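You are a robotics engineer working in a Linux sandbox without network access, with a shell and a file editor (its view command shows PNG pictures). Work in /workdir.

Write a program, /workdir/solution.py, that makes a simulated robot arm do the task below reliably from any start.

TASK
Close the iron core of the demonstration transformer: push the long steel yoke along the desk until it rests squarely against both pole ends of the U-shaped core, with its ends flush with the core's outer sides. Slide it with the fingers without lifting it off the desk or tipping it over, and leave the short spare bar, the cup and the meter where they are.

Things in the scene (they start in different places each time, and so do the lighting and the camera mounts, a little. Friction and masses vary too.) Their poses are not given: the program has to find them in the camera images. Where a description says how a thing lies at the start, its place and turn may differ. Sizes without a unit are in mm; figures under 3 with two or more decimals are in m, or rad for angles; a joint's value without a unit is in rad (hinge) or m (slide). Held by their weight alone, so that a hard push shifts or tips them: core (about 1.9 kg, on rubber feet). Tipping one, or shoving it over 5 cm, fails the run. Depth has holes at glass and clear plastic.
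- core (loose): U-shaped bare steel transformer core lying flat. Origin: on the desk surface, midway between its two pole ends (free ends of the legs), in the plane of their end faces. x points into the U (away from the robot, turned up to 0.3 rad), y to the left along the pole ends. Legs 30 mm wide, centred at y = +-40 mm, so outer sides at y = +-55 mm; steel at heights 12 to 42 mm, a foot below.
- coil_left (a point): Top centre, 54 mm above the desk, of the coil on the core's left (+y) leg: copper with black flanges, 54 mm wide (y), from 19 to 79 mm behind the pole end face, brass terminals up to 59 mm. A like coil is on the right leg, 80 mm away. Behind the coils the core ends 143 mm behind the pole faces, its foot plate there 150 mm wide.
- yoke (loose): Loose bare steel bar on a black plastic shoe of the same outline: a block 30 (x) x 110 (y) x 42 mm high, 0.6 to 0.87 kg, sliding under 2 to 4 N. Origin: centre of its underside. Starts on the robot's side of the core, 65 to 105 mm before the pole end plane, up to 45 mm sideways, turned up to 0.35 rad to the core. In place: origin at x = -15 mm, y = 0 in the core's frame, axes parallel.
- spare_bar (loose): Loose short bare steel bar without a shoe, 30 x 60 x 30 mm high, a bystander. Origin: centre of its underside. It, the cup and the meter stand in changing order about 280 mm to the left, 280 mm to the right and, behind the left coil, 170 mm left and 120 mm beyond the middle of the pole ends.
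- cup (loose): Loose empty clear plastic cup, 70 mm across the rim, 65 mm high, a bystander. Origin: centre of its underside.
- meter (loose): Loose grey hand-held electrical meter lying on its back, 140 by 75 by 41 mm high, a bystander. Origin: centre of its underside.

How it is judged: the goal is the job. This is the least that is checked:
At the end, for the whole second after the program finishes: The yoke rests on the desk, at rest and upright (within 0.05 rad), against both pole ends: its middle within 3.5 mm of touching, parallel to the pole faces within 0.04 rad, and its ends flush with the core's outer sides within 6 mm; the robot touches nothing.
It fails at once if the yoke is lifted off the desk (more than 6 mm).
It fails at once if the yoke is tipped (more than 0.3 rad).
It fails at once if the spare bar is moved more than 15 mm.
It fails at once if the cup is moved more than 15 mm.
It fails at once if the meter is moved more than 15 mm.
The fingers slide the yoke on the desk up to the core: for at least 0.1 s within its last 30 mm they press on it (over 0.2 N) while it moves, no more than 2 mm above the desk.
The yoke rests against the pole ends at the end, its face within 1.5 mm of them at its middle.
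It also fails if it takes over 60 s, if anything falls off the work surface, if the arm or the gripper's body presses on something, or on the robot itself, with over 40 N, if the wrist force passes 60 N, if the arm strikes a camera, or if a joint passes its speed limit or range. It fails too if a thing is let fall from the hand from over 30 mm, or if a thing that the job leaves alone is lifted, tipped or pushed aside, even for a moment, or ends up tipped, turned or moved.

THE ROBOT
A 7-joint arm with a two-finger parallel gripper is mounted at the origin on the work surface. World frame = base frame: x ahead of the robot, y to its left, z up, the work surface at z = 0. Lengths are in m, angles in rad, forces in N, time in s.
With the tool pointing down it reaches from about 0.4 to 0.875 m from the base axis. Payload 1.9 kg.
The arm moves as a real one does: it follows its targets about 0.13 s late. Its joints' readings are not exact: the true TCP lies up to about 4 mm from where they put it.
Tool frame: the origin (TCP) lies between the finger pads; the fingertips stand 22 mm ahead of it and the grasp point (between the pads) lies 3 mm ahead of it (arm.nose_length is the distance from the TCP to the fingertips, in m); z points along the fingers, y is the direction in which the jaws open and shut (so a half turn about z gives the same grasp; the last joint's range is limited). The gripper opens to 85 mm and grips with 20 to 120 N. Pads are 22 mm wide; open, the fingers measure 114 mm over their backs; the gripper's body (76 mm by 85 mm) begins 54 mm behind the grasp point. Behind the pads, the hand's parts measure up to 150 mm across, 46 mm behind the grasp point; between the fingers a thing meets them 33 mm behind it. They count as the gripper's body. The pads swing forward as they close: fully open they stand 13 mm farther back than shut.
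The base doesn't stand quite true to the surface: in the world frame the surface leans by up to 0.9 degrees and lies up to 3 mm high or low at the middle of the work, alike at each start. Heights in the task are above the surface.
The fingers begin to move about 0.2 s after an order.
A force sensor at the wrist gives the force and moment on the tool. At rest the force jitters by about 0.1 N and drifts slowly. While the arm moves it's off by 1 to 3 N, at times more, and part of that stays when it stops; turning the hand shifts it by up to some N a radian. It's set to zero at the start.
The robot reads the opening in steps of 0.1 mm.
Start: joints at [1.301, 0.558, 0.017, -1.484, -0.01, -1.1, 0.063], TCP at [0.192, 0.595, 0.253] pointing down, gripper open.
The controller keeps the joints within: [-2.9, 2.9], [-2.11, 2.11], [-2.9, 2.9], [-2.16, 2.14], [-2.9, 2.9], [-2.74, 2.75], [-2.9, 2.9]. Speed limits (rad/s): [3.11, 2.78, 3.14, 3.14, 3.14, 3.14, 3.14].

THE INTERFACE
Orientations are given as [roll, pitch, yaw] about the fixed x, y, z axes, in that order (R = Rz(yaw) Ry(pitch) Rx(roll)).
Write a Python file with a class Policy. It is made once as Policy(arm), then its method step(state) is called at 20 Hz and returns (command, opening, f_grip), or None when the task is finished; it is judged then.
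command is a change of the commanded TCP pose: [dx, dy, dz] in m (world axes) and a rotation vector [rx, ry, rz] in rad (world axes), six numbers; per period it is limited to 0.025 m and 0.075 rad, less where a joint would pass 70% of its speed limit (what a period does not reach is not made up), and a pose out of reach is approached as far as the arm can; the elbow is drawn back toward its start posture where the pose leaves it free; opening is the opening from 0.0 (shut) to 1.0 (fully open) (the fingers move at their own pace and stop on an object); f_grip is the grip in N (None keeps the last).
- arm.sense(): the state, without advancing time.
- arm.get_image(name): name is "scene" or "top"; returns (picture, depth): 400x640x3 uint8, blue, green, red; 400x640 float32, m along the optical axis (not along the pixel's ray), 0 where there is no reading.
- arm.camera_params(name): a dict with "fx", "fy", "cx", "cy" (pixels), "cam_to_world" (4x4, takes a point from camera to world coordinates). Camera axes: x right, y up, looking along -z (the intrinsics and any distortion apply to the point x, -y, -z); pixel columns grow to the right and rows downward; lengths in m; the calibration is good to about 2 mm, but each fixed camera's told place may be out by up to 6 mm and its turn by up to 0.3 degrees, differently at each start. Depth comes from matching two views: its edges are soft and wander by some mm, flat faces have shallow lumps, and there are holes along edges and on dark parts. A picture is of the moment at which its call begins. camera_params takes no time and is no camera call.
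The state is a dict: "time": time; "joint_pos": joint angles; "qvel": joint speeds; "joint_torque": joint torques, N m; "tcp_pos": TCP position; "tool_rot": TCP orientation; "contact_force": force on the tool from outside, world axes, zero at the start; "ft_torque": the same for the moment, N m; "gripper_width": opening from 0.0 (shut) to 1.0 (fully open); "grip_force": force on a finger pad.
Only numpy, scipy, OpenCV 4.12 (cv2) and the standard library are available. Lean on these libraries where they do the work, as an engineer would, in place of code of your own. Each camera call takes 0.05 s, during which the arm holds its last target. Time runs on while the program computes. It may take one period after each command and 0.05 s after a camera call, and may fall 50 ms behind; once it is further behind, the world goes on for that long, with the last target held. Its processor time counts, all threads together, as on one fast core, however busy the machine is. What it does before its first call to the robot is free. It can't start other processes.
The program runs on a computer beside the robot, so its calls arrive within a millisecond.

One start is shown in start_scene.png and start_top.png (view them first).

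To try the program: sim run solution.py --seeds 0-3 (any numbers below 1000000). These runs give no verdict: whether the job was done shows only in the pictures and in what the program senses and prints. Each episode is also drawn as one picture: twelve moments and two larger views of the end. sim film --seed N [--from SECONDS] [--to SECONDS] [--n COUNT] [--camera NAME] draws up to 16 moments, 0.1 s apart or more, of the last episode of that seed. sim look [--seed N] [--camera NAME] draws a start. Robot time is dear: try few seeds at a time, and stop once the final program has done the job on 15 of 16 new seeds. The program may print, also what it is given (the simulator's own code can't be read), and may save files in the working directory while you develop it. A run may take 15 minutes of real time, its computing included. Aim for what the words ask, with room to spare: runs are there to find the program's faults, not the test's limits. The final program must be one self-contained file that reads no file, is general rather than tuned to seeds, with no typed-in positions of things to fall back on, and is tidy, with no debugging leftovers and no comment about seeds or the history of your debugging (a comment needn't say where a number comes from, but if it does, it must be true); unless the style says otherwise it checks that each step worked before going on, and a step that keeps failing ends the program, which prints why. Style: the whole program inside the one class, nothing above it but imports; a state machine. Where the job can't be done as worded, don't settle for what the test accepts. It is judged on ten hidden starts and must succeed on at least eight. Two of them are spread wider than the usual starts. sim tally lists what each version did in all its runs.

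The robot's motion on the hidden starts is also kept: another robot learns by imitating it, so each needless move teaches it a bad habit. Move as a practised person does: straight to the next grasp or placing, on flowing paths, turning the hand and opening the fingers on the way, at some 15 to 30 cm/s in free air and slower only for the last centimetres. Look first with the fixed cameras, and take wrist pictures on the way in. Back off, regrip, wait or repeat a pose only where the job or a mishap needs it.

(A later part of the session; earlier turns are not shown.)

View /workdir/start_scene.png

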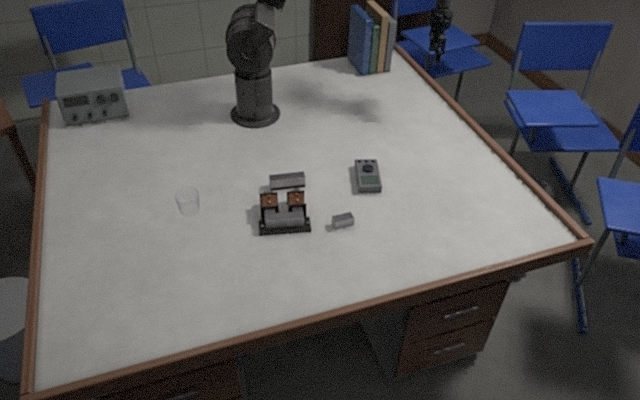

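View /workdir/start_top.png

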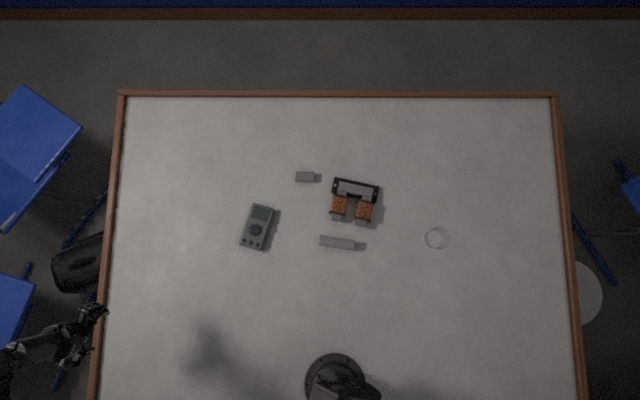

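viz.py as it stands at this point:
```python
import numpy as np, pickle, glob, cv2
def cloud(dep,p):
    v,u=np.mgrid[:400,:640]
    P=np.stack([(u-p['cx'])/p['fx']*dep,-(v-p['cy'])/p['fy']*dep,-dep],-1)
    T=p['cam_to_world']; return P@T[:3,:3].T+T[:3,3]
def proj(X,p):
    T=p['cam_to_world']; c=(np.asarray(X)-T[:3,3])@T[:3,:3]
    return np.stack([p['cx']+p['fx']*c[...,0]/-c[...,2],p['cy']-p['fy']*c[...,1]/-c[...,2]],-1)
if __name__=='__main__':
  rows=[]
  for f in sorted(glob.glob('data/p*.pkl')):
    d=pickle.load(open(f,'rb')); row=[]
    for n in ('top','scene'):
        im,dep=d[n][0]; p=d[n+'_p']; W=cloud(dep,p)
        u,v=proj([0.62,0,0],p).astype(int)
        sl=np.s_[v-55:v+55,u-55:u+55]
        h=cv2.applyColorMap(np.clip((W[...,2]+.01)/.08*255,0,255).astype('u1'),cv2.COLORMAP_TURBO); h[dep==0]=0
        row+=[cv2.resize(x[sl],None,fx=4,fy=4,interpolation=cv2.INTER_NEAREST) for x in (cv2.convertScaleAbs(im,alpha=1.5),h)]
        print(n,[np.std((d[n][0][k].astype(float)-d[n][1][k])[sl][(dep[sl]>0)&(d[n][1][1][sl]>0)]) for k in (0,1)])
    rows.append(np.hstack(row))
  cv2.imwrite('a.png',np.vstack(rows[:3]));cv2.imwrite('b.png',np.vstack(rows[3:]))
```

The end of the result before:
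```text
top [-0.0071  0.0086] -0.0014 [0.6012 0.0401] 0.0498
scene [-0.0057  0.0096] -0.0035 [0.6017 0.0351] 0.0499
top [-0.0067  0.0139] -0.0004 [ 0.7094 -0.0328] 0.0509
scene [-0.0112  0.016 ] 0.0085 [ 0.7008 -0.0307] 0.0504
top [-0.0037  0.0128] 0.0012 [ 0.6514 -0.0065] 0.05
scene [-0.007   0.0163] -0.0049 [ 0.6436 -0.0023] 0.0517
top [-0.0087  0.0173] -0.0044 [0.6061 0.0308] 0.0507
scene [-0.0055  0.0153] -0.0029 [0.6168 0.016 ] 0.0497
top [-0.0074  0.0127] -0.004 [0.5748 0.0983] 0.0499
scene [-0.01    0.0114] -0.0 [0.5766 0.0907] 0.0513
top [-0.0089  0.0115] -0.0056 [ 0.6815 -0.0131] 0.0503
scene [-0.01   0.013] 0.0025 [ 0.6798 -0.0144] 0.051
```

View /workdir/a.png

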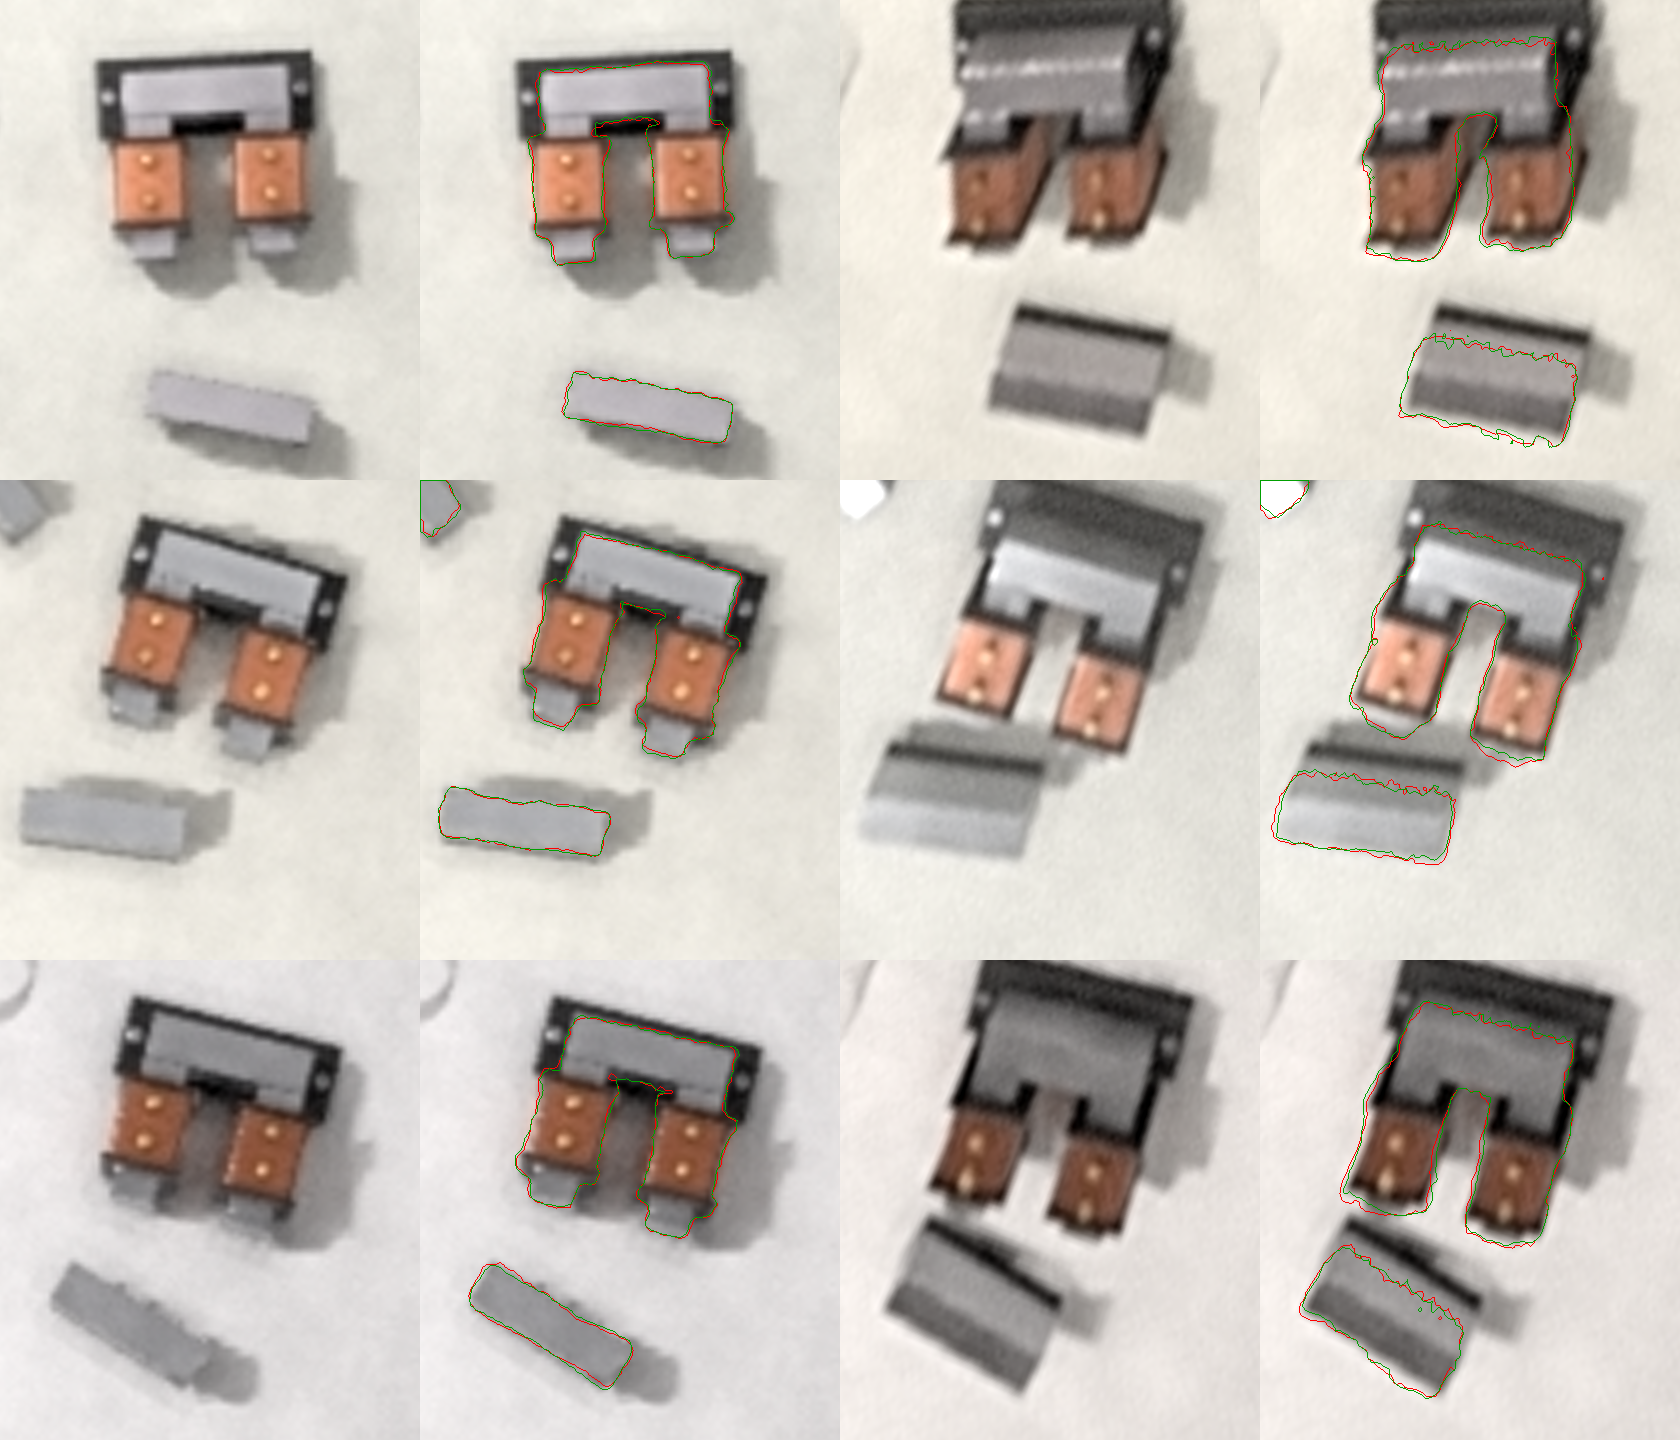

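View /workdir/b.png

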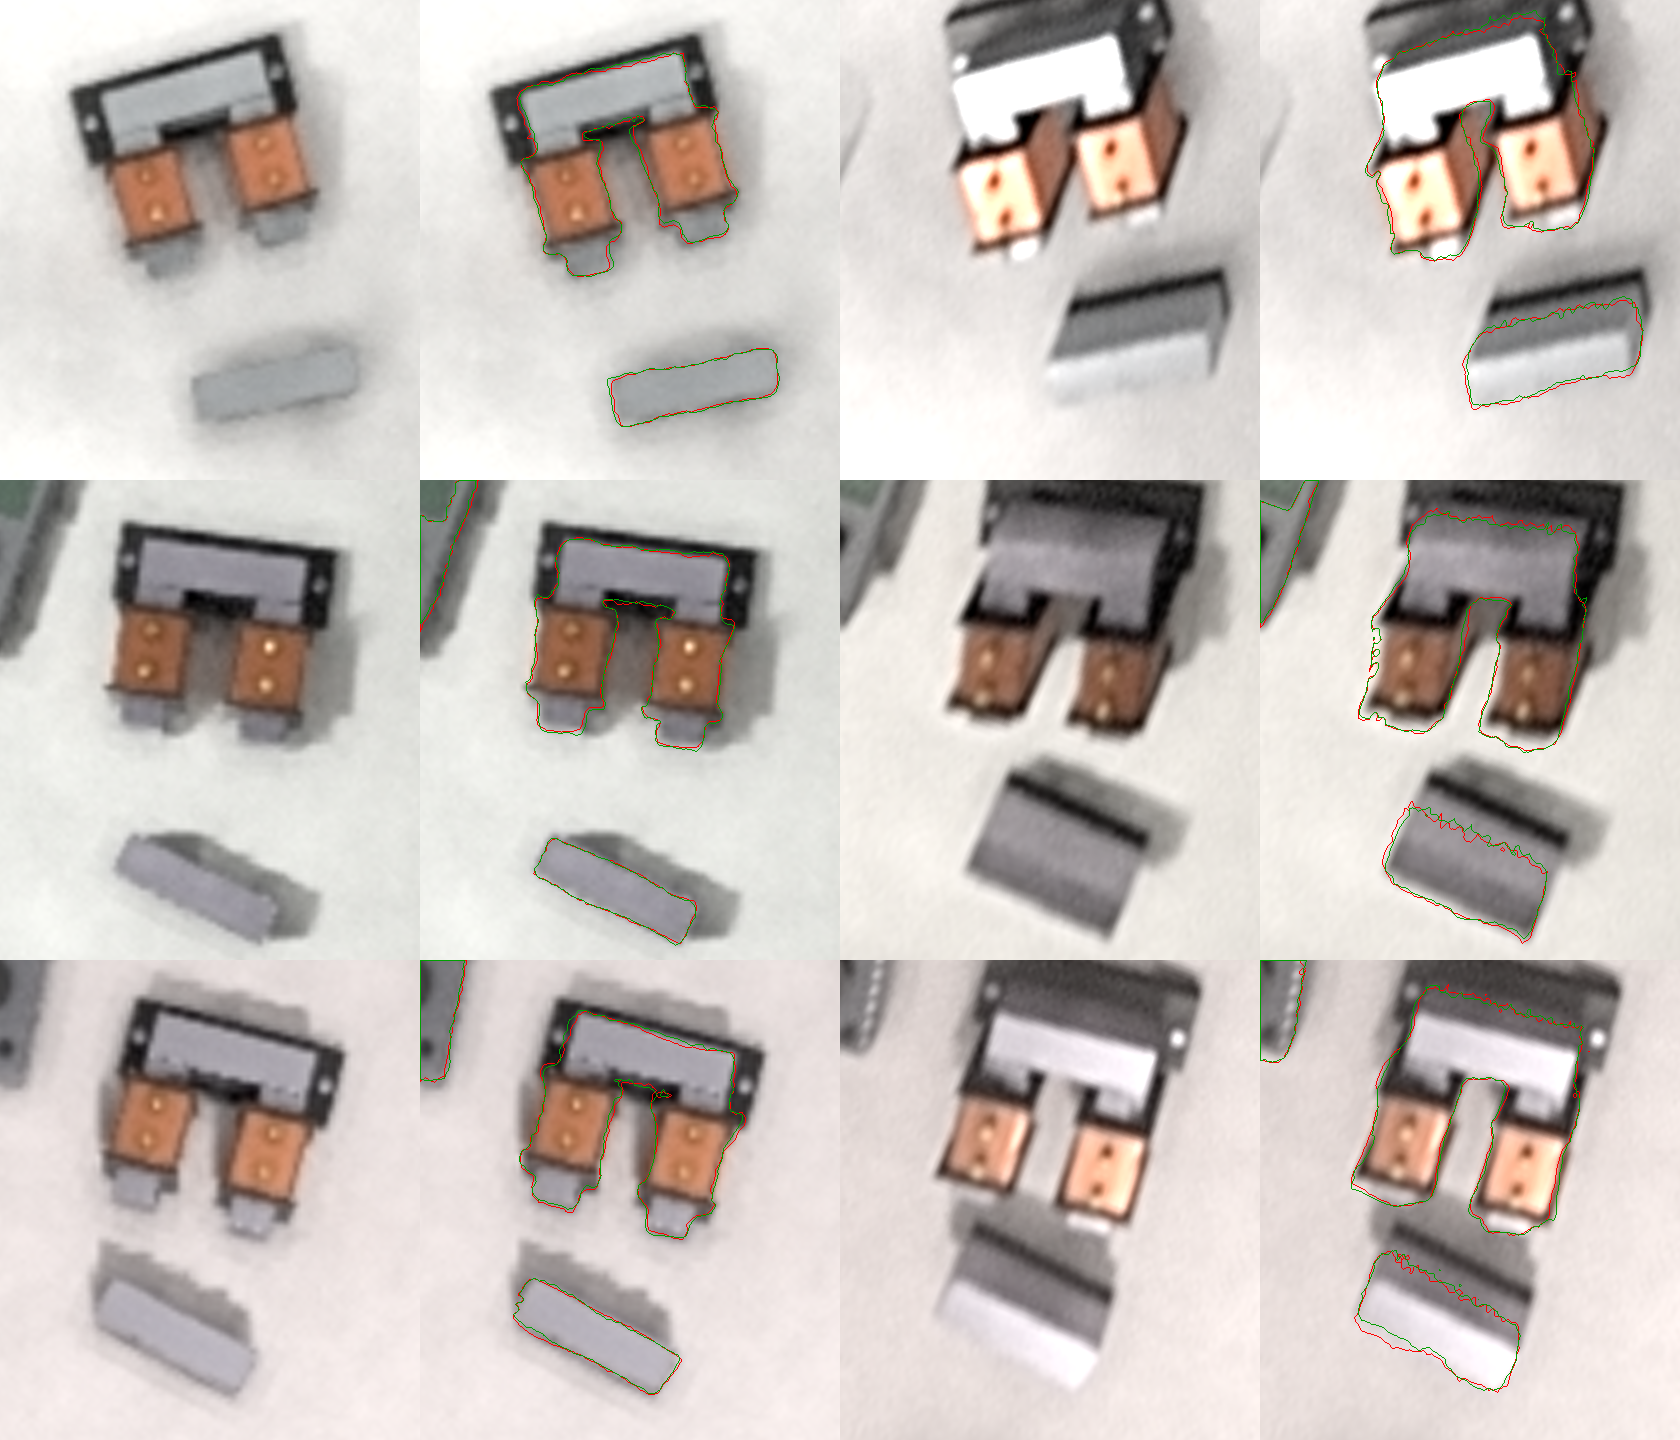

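```bash
cd /workdir; cat > v3.py <<'E'
from viz import *
from scipy import ndimage as ni, optimize as op, special as sp
import time
def plane(W,dep):
    m=(dep>0)&(W[...,0]>.3)&(W[...,0]<.9)&(abs(W[...,1])<.35)&(abs(W[...,2])<.03); P=W[m]; k=np.ones(len(P),bool)
    A=np.c_[P[:,:2],np.ones(len(P))]
    for t in (.012,.008,.007): c=np.linalg.lstsq(A[k],P[k,2],rcond=None)[0]; k=abs(A@c-P[:,2])<t
    return c
def R(a): return np.array([[np.cos(a),-np.sin(a)],[np.sin(a),np.cos(a)]])
def view(d,n,fr=(0,1)):
    p=d[n+'_p']; im=np.mean([d[n][k][0] for k in fr],0).astype('f4'); D=np.array([d[n][k][1] for k in fr]); dep=D.sum(0)/np.maximum((D>0).sum(0),1)
    W=cloud(dep,p); c=plane(W,dep); H=W[...,2]-W[...,:2]@c[:2]-c[2]; H[dep==0]=np.nan
    return dict(p=p,im=im,W=W,H=H,c=c)
def px(v,pose,X):
    xy=X[...,:2]@R(pose[2]).T+pose[:2]; z=X[...,2]+xy@v['c'][:2]+v['c'][2]
    return proj(np.concatenate([xy,z[...,None]],-1),v['p'])
def coarse(v):
    W,H,im=v['W'],v['H'],v['im']
    m=(H>.03)&(H<.07)&(im[...,2]>1.4*im[...,0])&(W[...,0]>.4)&(W[...,0]<.9)&(abs(W[...,1])<.3)
    P=W[m][:,:2]; cc=P.mean(0); e=np.linalg.eigh(np.cov(P.T))[1][:,0]; e*=np.sign(e[0])
    core=np.r_[cc-.049*e,np.arctan2(e[1],e[0])]
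    L=(W[...,:2]-core[:2])@R(core[2]); m=(H>.03)&(H<.06)&(L[...,0]<-.01)&(L[...,0]>-.2)&(abs(L[...,1])<.14)
    P=W[m][:,:2]; cc=P.mean(0); e=np.linalg.eigh(np.cov(P.T))[1][:,0]; e*=np.sign(e[0])
    return core,np.r_[cc,np.arctan2(e[1],e[0])]
if __name__=='__main__':
  acc={}
  for f in sorted(glob.glob('data/p*.pkl')):
    d=pickle.load(open(f,'rb')); v=view(d,'top',range(4)); core,yoke=coarse(v); print(core,yoke)
    gx,gy=np.meshgrid(np.linspace(.16,-.02,721),np.linspace(.09,-.09,721),indexing='ij')
    for z in (.011,.042,.054):
        uv=px(v,core,np.stack([gx,gy,gx*0+z],-1)).astype('f4')
        I=cv2.remap(v['im'],uv[...,0],uv[...,1],cv2.INTER_CUBIC); acc.setdefault(z,[]).append(I*210/np.median(v['im'][150:300,200:400]))
  o=[]
  for z in acc:
    I=np.clip(np.mean(acc[z],0),0,255).astype('u1')
    for k in range(0,721,40): I[k,::4]=(255,0,0); I[::4,k]=(255,0,0)
    o.append(I)
  cv2.imwrite('a.png',np.hstack(o))
E
python3 v3.py
```

View /workdir/a.png

```text
[0.55225985 0.03756922 0.05069828] [ 0.44891722  0.02792197 -0.18856244]
[ 0.66247185 -0.01876212 -0.2900118 ] [ 0.6007867   0.03908571 -0.12928296]
[ 0.60369201  0.00485723 -0.23351805] [ 0.52793805  0.04664697 -0.53987383]
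[0.55890401 0.01763975 0.27089034] [ 0.46833493 -0.01096425  0.20518867]
[ 0.52620841  0.10474409 -0.13090868] [ 0.42053727  0.10765155 -0.44009796]
[ 0.63397725 -0.0010599  -0.24846069] [ 0.55095886  0.01090172 -0.48524373]
```

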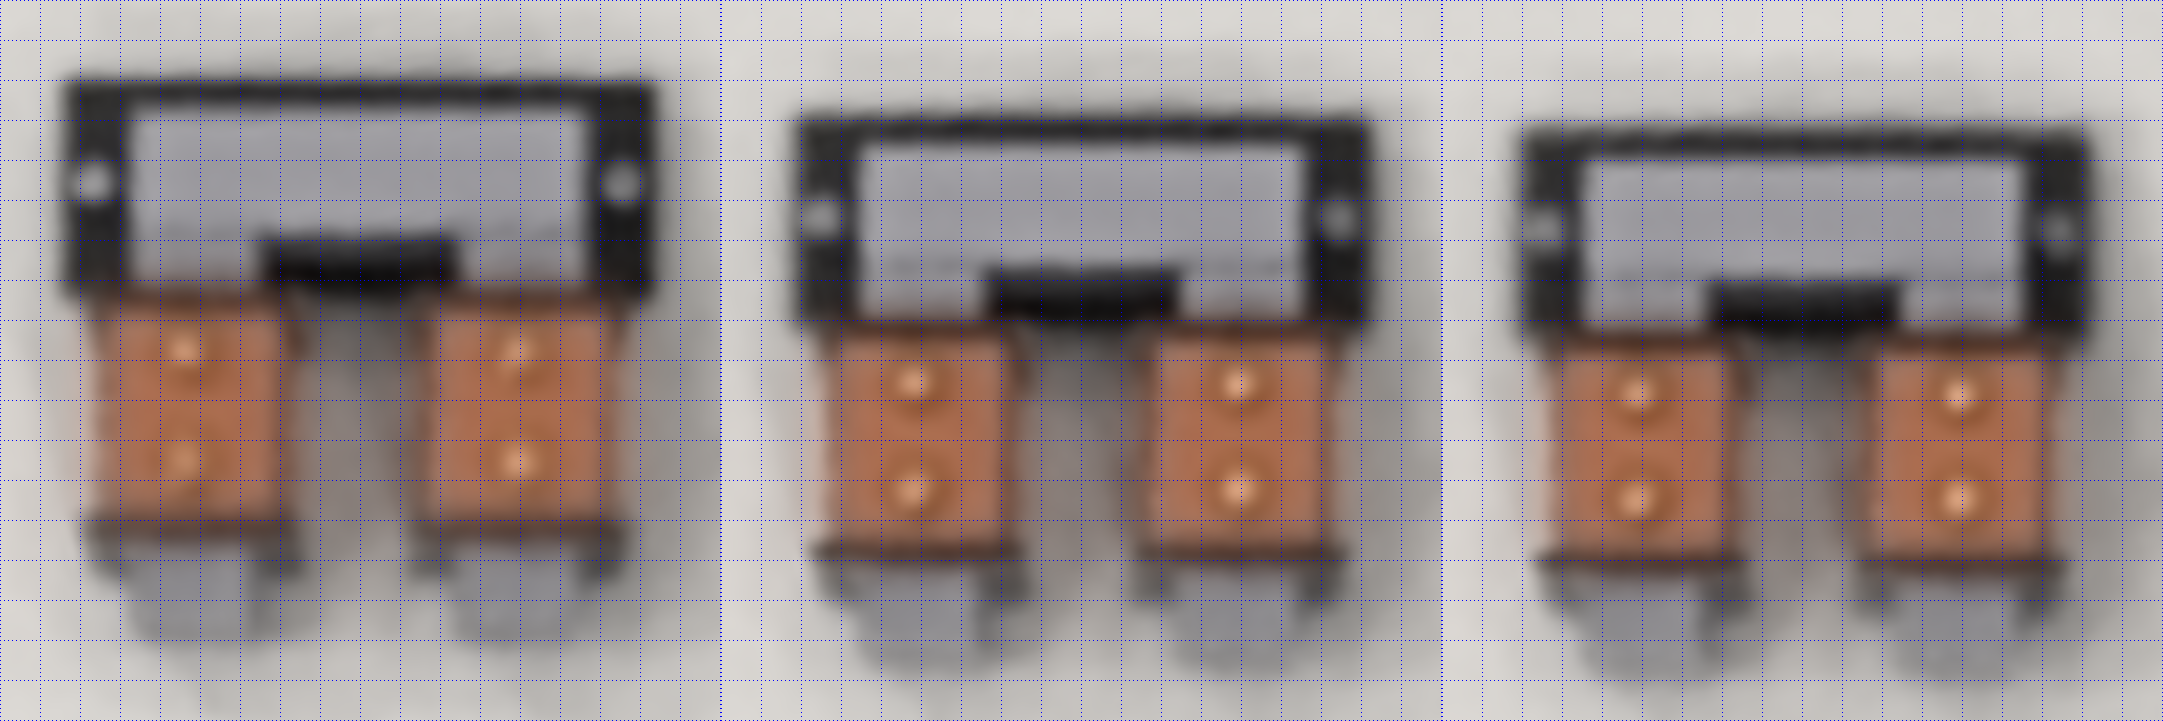

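```bash
cd /workdir; cat > v4.py <<'E'
from v3 import *
def rect(x0,x1,y0,y1,z):
    c=[(x0,y0,z),(x1,y0,z),(x1,y1,z),(x0,y1,z)]; return [(c[i],c[(i+1)%4]) for i in range(4)]
CORE=[((126,-55,42),(126,55,42)),((96,-25,42),(96,25,42))]+[((85,y,42),(126,y,42)) for y in(-55,55)]+rect(22,76,17,63,51)+rect(22,76,-63,-17,51)
PLATE=[((143,-75,10),(143,75,10))]+[((90,y,10),(143,y,10)) for y in(-75,75)]
def yoke_edges(v,pose):
    eye=(v['p']['cam_to_world'][:2,3]-pose[:2])@R(pose[2])*1000
    E=rect(-15,15,-55,55,42)
    if eye[0]>300:
        E+=[((15,-55,z),(15,55,z)) for z in (0,12)]
        E+=[((15,y,0),(15,y,42)) for y in (-55,55)]
    return E
def fit(v,pose,E,rng=.005):
    E=np.array(E)/1000; t=np.linspace(.1,.9,14)[None,:,None]; X=E[:,:1]*(1-t)+E[:,1:]*t
    e=px(v,pose,E); tan=e[:,1]-e[:,0]; L=np.linalg.norm(tan,axis=1); n=(tan[:,::-1]*[1,-1]/L[:,None])[:,None]*.7
    im=cv2.GaussianBlur(np.sqrt(v['im']),(0,0),.5); w=np.sqrt(L)
    def cost(q):
        uv=px(v,q,X); s=np.concatenate([uv+n,uv-n],1).astype('f4')
        c=cv2.remap(im,s[...,0],s[...,1],cv2.INTER_CUBIC); g=(c[:,:14]-c[:,14:]).mean(1)
        return -w@np.sqrt(np.linalg.norm(g,axis=1))/w.sum()
    g=np.arange(-rng,rng+1e-6,.002); q=min((pose+[a,b,0] for a in g for b in g),key=cost)
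    r=op.minimize(cost,q,method='Nelder-Mead',options=dict(initial_simplex=q+np.vstack([[0,0,0],np.diag([.0015,.0015,.02])]),xatol=1e-4,fatol=1e-3))
    return r.x,-r.fun
def rel(c,y): return np.r_[(y[:2]-c[:2])@R(c[2])*1000,(y[2]-c[2])*1000]
if __name__=='__main__':
  np.set_printoptions(precision=1,suppress=True); out=[]
  for f in sorted(glob.glob('data/p*.pkl')):
    d=pickle.load(open(f,'rb')); row=[]
    v=view(d,'top'); c0,y0=coarse(v); print('depth',rel(c0,y0))
    for n in('top','scene'):
      for fr in ((0,1),(2,3)):
        v=view(d,n,fr); t=time.time()
        if n=='top':
            c,s1=fit(v,c0,CORE+PLATE,.004); EY=yoke_edges(v,y0); y,s2=fit(v,y0,EY,.004); ct,yt=c,y
        else:
            c,s1=fit(v,ct,CORE,.02); EY=yoke_edges(v,y0); y,s2=fit(v,yt+c-ct,EY,.004)
        print(n,rel(c,y),'core',rel(c0,c),'yoke',rel(y0,y),round(s1,2),round(s2,2),round(time.time()-t,3))
      u,w=px(v,c,np.array([.01,0,.03])).astype(int); I=cv2.resize(np.clip(v['im'][w-50:w+50,u-45:u+45]*1.4,0,255).astype('u1'),None,fx=5,fy=5,interpolation=cv2.INTER_CUBIC)
      for q,E in((c,CORE+PLATE),(y,EY)):
        for a,b in ((px(v,q,np.array(E)/1000)-[u-45,w-50]+.5)*5-.5).round().astype(int): cv2.line(I,tuple(map(int,a)),tuple(map(int,b)),(0,255,0),1)
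      out.append(I)
  cv2.imwrite('a.png',np.vstack([np.hstack(out[i:i+4]) for i in(0,4,8)]))
E
python3 v4.py
```

View /workdir/a.png

```text
depth [-103.4   -3.6 -236.6]
top [ -99.8   -5.6 -245.6] core [-1.8  1.  -5.3] yoke [  1.8  -0.1 -14.3] 1.8 1.19 0.011
top [ -99.9   -5.9 -247.2] core [-1.8  1.2 -6.1] yoke [  1.7  -0.2 -16.7] 1.8 1.19 0.011
scene [ -98.    -8.4 -243.2] core [-4.2  2.8 -0.9] yoke [ 1.6 -1.7 -7.5] 1.46 1.83 0.03
scene [ -97.8   -8.9 -243.8] core [-4.4  3.1 -5.1] yoke [  1.5  -1.4 -12.4] 1.46 1.83 0.031
depth [-75.5  38.  166. ]
top [-74.5  32.8 201.8] core [ -2.4   3.6 -25.2] yoke [-0.4  0.4 10.6] 1.69 0.94 0.012
top [-73.6  35.3 189.7] core [ -2.8   2.3 -13.1] yoke [-0.4  0.5 10.6] 1.69 0.94 0.01
scene [-70.2  31.  167.6] core [-10.5   2.9 -19.9] yoke [ -4.9  -1.9 -18.3] 1.73 1.39 0.031
scene [-70.1  30.7 168.7] core [-10.9   3.2 -23.4] yoke [ -5.2  -1.7 -20.7] 1.74 1.39 0.03
depth [ -82.8   24.5 -308.8]
top [ -78.5   21.5 -317. ] core [-3.6  1.6 -5.4] yoke [  1.1  -0.7 -13.6] 1.76 1.02 0.01
top [ -78.2   21.3 -319.4] core [-3.7  1.7 -6.4] yoke [  1.4  -0.6 -17. ] 1.75 1.01 0.011
scene [ -76.9   23.6 -317.4] core [-14.9   3.8  -7.8] yoke [ -9.5   0.6 -16.5] 1.67 1.89 0.03
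scene [ -76.7   23.7 -314.3] core [-14.8   3.8  -3.3] yoke [-9.2  0.5 -8.8] 1.66 1.91 0.032
depth [-95.5  -4.  -52.7]
top [-88.1  -5.7 -64.3] core [-3.4 -0.3  6.6] yoke [ 4.2 -2.4 -5. ] 1.8 0.82 0.012
top [-88.3  -6.1 -65.8] core [-3.5 -0.1  6.6] yoke [ 3.9 -2.6 -6.5] 1.8 0.83 0.012
scene [-93.8  -6.1 -42.9] core [  5.9 -11.1  -6.1] yoke [  8.2 -12.2   3.7] 2.28 1.54 0.031
scene [-94.   -5.9 -53.7] core [  6.  -11.2  -2.9] yoke [  8.1 -12.5  -3.8] 2.29 1.53 0.033
depth [-104.9  -11.4 -310.5]
top [-101.3   -8.7 -315.7] core [-2.9 -1.5  6.1] yoke [0.6 0.8 0.9] 1.82 1.23 0.011
top [-101.2   -8.5 -319.4] core [-3.  -1.7  6.1] yoke [ 0.6  0.8 -2.9] 1.82 1.23 0.01
scene [ -99.8   -6.5 -326.5] core [-2.8 -8.1 15.9] yoke [ 3.8 -3.8 -0.2] 1.73 1.83 0.03
scene [-100.3   -6.6 -328.3] core [-2.6 -8.2 14. ] yoke [ 3.5 -3.9 -3.9] 1.73 1.82 0.03
depth [ -83.3   -8.  -240.7]
top [ -80.5   -6.3 -269.3] core [-2.9 -3.2 19.8] yoke [ 0.7 -3.  -8.7] 1.84 1.16 0.013
top [ -80.3   -6.6 -262.1] core [-3.  -3.2 18.5] yoke [ 0.9 -3.1 -2.9] 1.84 1.15 0.012
scene [ -77.8  -11.9 -207.8] core [ -4.9   2.3 -17.7] yoke [ 0.4 -0.1 15.2] 2.06 1.41 0.03
scene [ -77.5  -11.9 -214.1] core [ -4.8   2.4 -16.3] yoke [ 0.8 -0.  10.3] 2.07 1.42 0.03
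```

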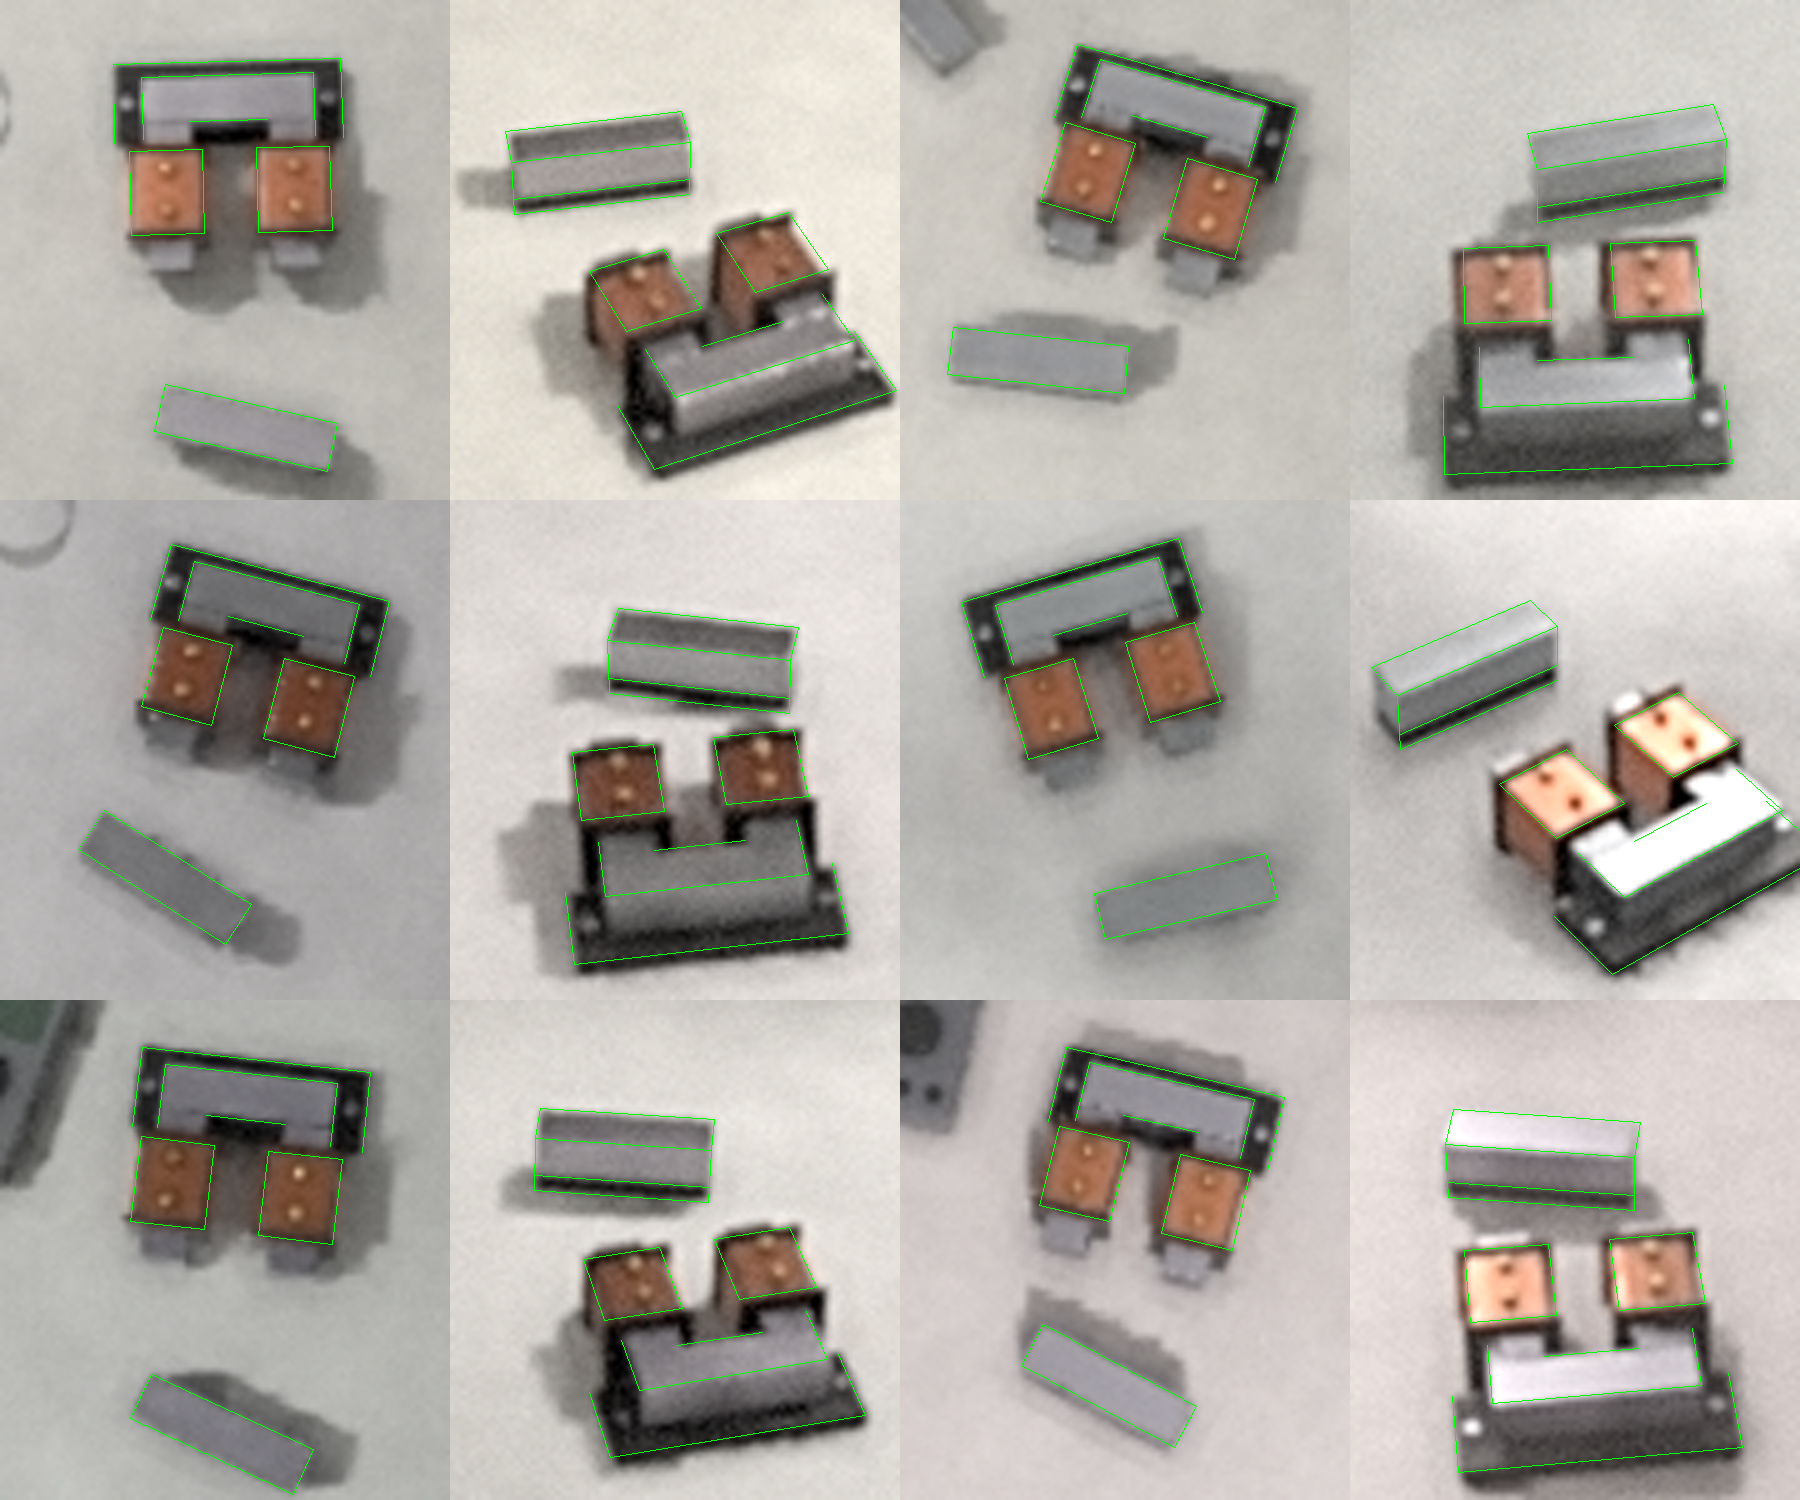

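```bash
cd /workdir; cat > v5.py <<'E'
from v4 import *
def core_edges(g,top):
    xb,xi,zc,wc,x0,x1,zp,xp,zf=g
    E=[((xb,-55,42),(xb,0,42)),((xb,0,42),(xb,55,42)),((xi,-25,42),(xi,25,42))]+[((88,y,42),(xb,y,42)) for y in(-55,55)]
    for s in(-40,40): E+=rect(x0,x1,s-wc,s+wc,zc)
    if top:
        E+=[((143,-75,zp),(143,0,zp)),((143,0,zp),(143,75,zp))]+[((85,y,zp),(143,y,zp)) for y in(-75,75)]
        E+=[((0,y,42),(14,y,42)) for y in(-55,-25,25,55)]+[((0,s-15,42),(0,s+15,42)) for s in(-40,40)]
    else:
        E+=[((143,-75,xp),(143,0,xp)),((143,0,xp),(143,75,xp))]+[((19,s-27,zf),(19,s+27,zf)) for s in(-40,40)]
        E+=[((100,-75,xp),(143,-75,xp)),((100,75,zp),(143,75,zp)),((xb,-55,12),(xb,55,12))]
    return E
def score(v,q,E,pw=.75):
    E=np.array(E)/1000; t=np.linspace(.1,.9,14)[None,:,None]; X=E[:,:1]*(1-t)+E[:,1:]*t
    e=px(v,q,E); tan=e[:,1]-e[:,0]; L=np.linalg.norm(tan,axis=1); n=(tan[:,::-1]*[1,-1]/L[:,None])[:,None]*.6
    uv=px(v,q,X); s=np.concatenate([uv+n,uv-n],1).astype('f4')
    c=cv2.remap(v['im'],s[...,0],s[...,1],cv2.INTER_CUBIC); g=(c[:,:14]-c[:,14:]).mean(1)
    return L@np.linalg.norm(g,axis=1)**pw/L.sum()
def fit2(v,q,E):
    for k in range(2):
        r=op.minimize(lambda q:-score(v,q,E),q,method='Nelder-Mead',options=dict(initial_simplex=q+np.vstack([[0,0,0],np.diag([.002,.002,.02])]),xatol=1e-4,fatol=1e-2)); q=r.x
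    return q
np.set_printoptions(precision=1,suppress=True)
S=[]
for f in sorted(glob.glob('data/p*.pkl')):
    d=pickle.load(open(f,'rb')); v=view(d,'top'); c0,y0=coarse(v); w=view(d,'scene')
    c,_=fit(v,c0,CORE+PLATE,.004); c2,_=fit(w,c,CORE,.02)
    S.append([v,w,c,c2,y0])
g=np.array([126,96,51,23,22,76,10,0,54.])
for it in range(5):
    for s in S:
        s[2]=fit2(s[0],s[2],core_edges(g,1)); s[3]=fit2(s[1],s[3],core_edges(g,0))
    for i in range(len(g)):
        def tot(x):
            h=g.copy();h[i]=x; return sum(score(s[0],s[2],core_edges(h,1))+score(s[1],s[3],core_edges(h,0)) for s in S)
        g[i]=max(g[i]+np.arange(-3,3.1,.25),key=tot)
    print(g)
for v,w,c,c2,y0 in S:
    y=fit2(v,y0+[.001,0,0],yoke_edges(v,y0)); y2,_=fit(w,y+c2-c,yoke_edges(w,y0),.004); y2=fit2(w,y2,yoke_edges(w,y0))
    print(rel(c,y),rel(c2,y2),'d',rel(c,y)-rel(c2,y2),'coreoff',rel(c,c2),'yoke',rel(y,y2),rel(y,y0))
E
python3 v5.py
```

```text
[126.   96.   50.8  22.8  19.   75.2  10.8   1.2  52.2]
[126.   95.8  50.5  22.8  18.5  75.2  10.8   1.8  51.5]
[126.   95.8  50.2  22.8  18.5  75.2  10.8   2.   51.5]
[126.   95.8  50.2  22.8  18.5  75.2  10.2   2.   51.5]
[126.   95.8  50.2  22.8  18.5  75.2  10.2   2.   51.5]
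[ -99.7   -6.3 -239.8] [ -98.6   -8.8 -226.1] d [ -1.1   2.4 -13.7] coreoff [-1.5  1.1 -1. ] yoke [-0.1 -1.3 12.7] [-1.7  0.3  9.8]
[-74.4  35.7 181.7] [-71.5  31.4 174.7] d [-2.9  4.3  7. ] coreoff [-6.9  0.7 -9.9] yoke [ -4.2  -2.2 -17. ] [ 0.8 -0.5 -7.1]
[ -78.9   21.2 -298.1] [ -78.6   23.5 -321.8] d [-0.3 -2.3 23.7] coreoff [-10.8   2.    2.6] yoke [-11.3   0.8 -21.1] [-1.8  0.5 -4.9]
[-89.7  -5.4 -64.1] [-91.8  -3.9 -59.1] d [ 2.1 -1.5 -5. ] coreoff [  6.3 -11.3   0.4] yoke [ 4.8 -9.6  5.4] [-3.6  1.7  5.2]
[-102.3  -10.7 -315.6] [-100.8   -7.8 -324.7] d [-1.5 -2.8  9.1] coreoff [ 0.2 -6.8 12.6] yoke [ 3.4 -4.4  3.5] [-0.4 -0.6  6.2]
[ -79.1   -2.6 -247.1] [ -79.4  -10.9 -210.1] d [  0.3   8.2 -36.9] coreoff [ -0.6   3.5 -15.1] yoke [-0.1 -3.7 21.8] [-0.5 -3.6  2.3]
```

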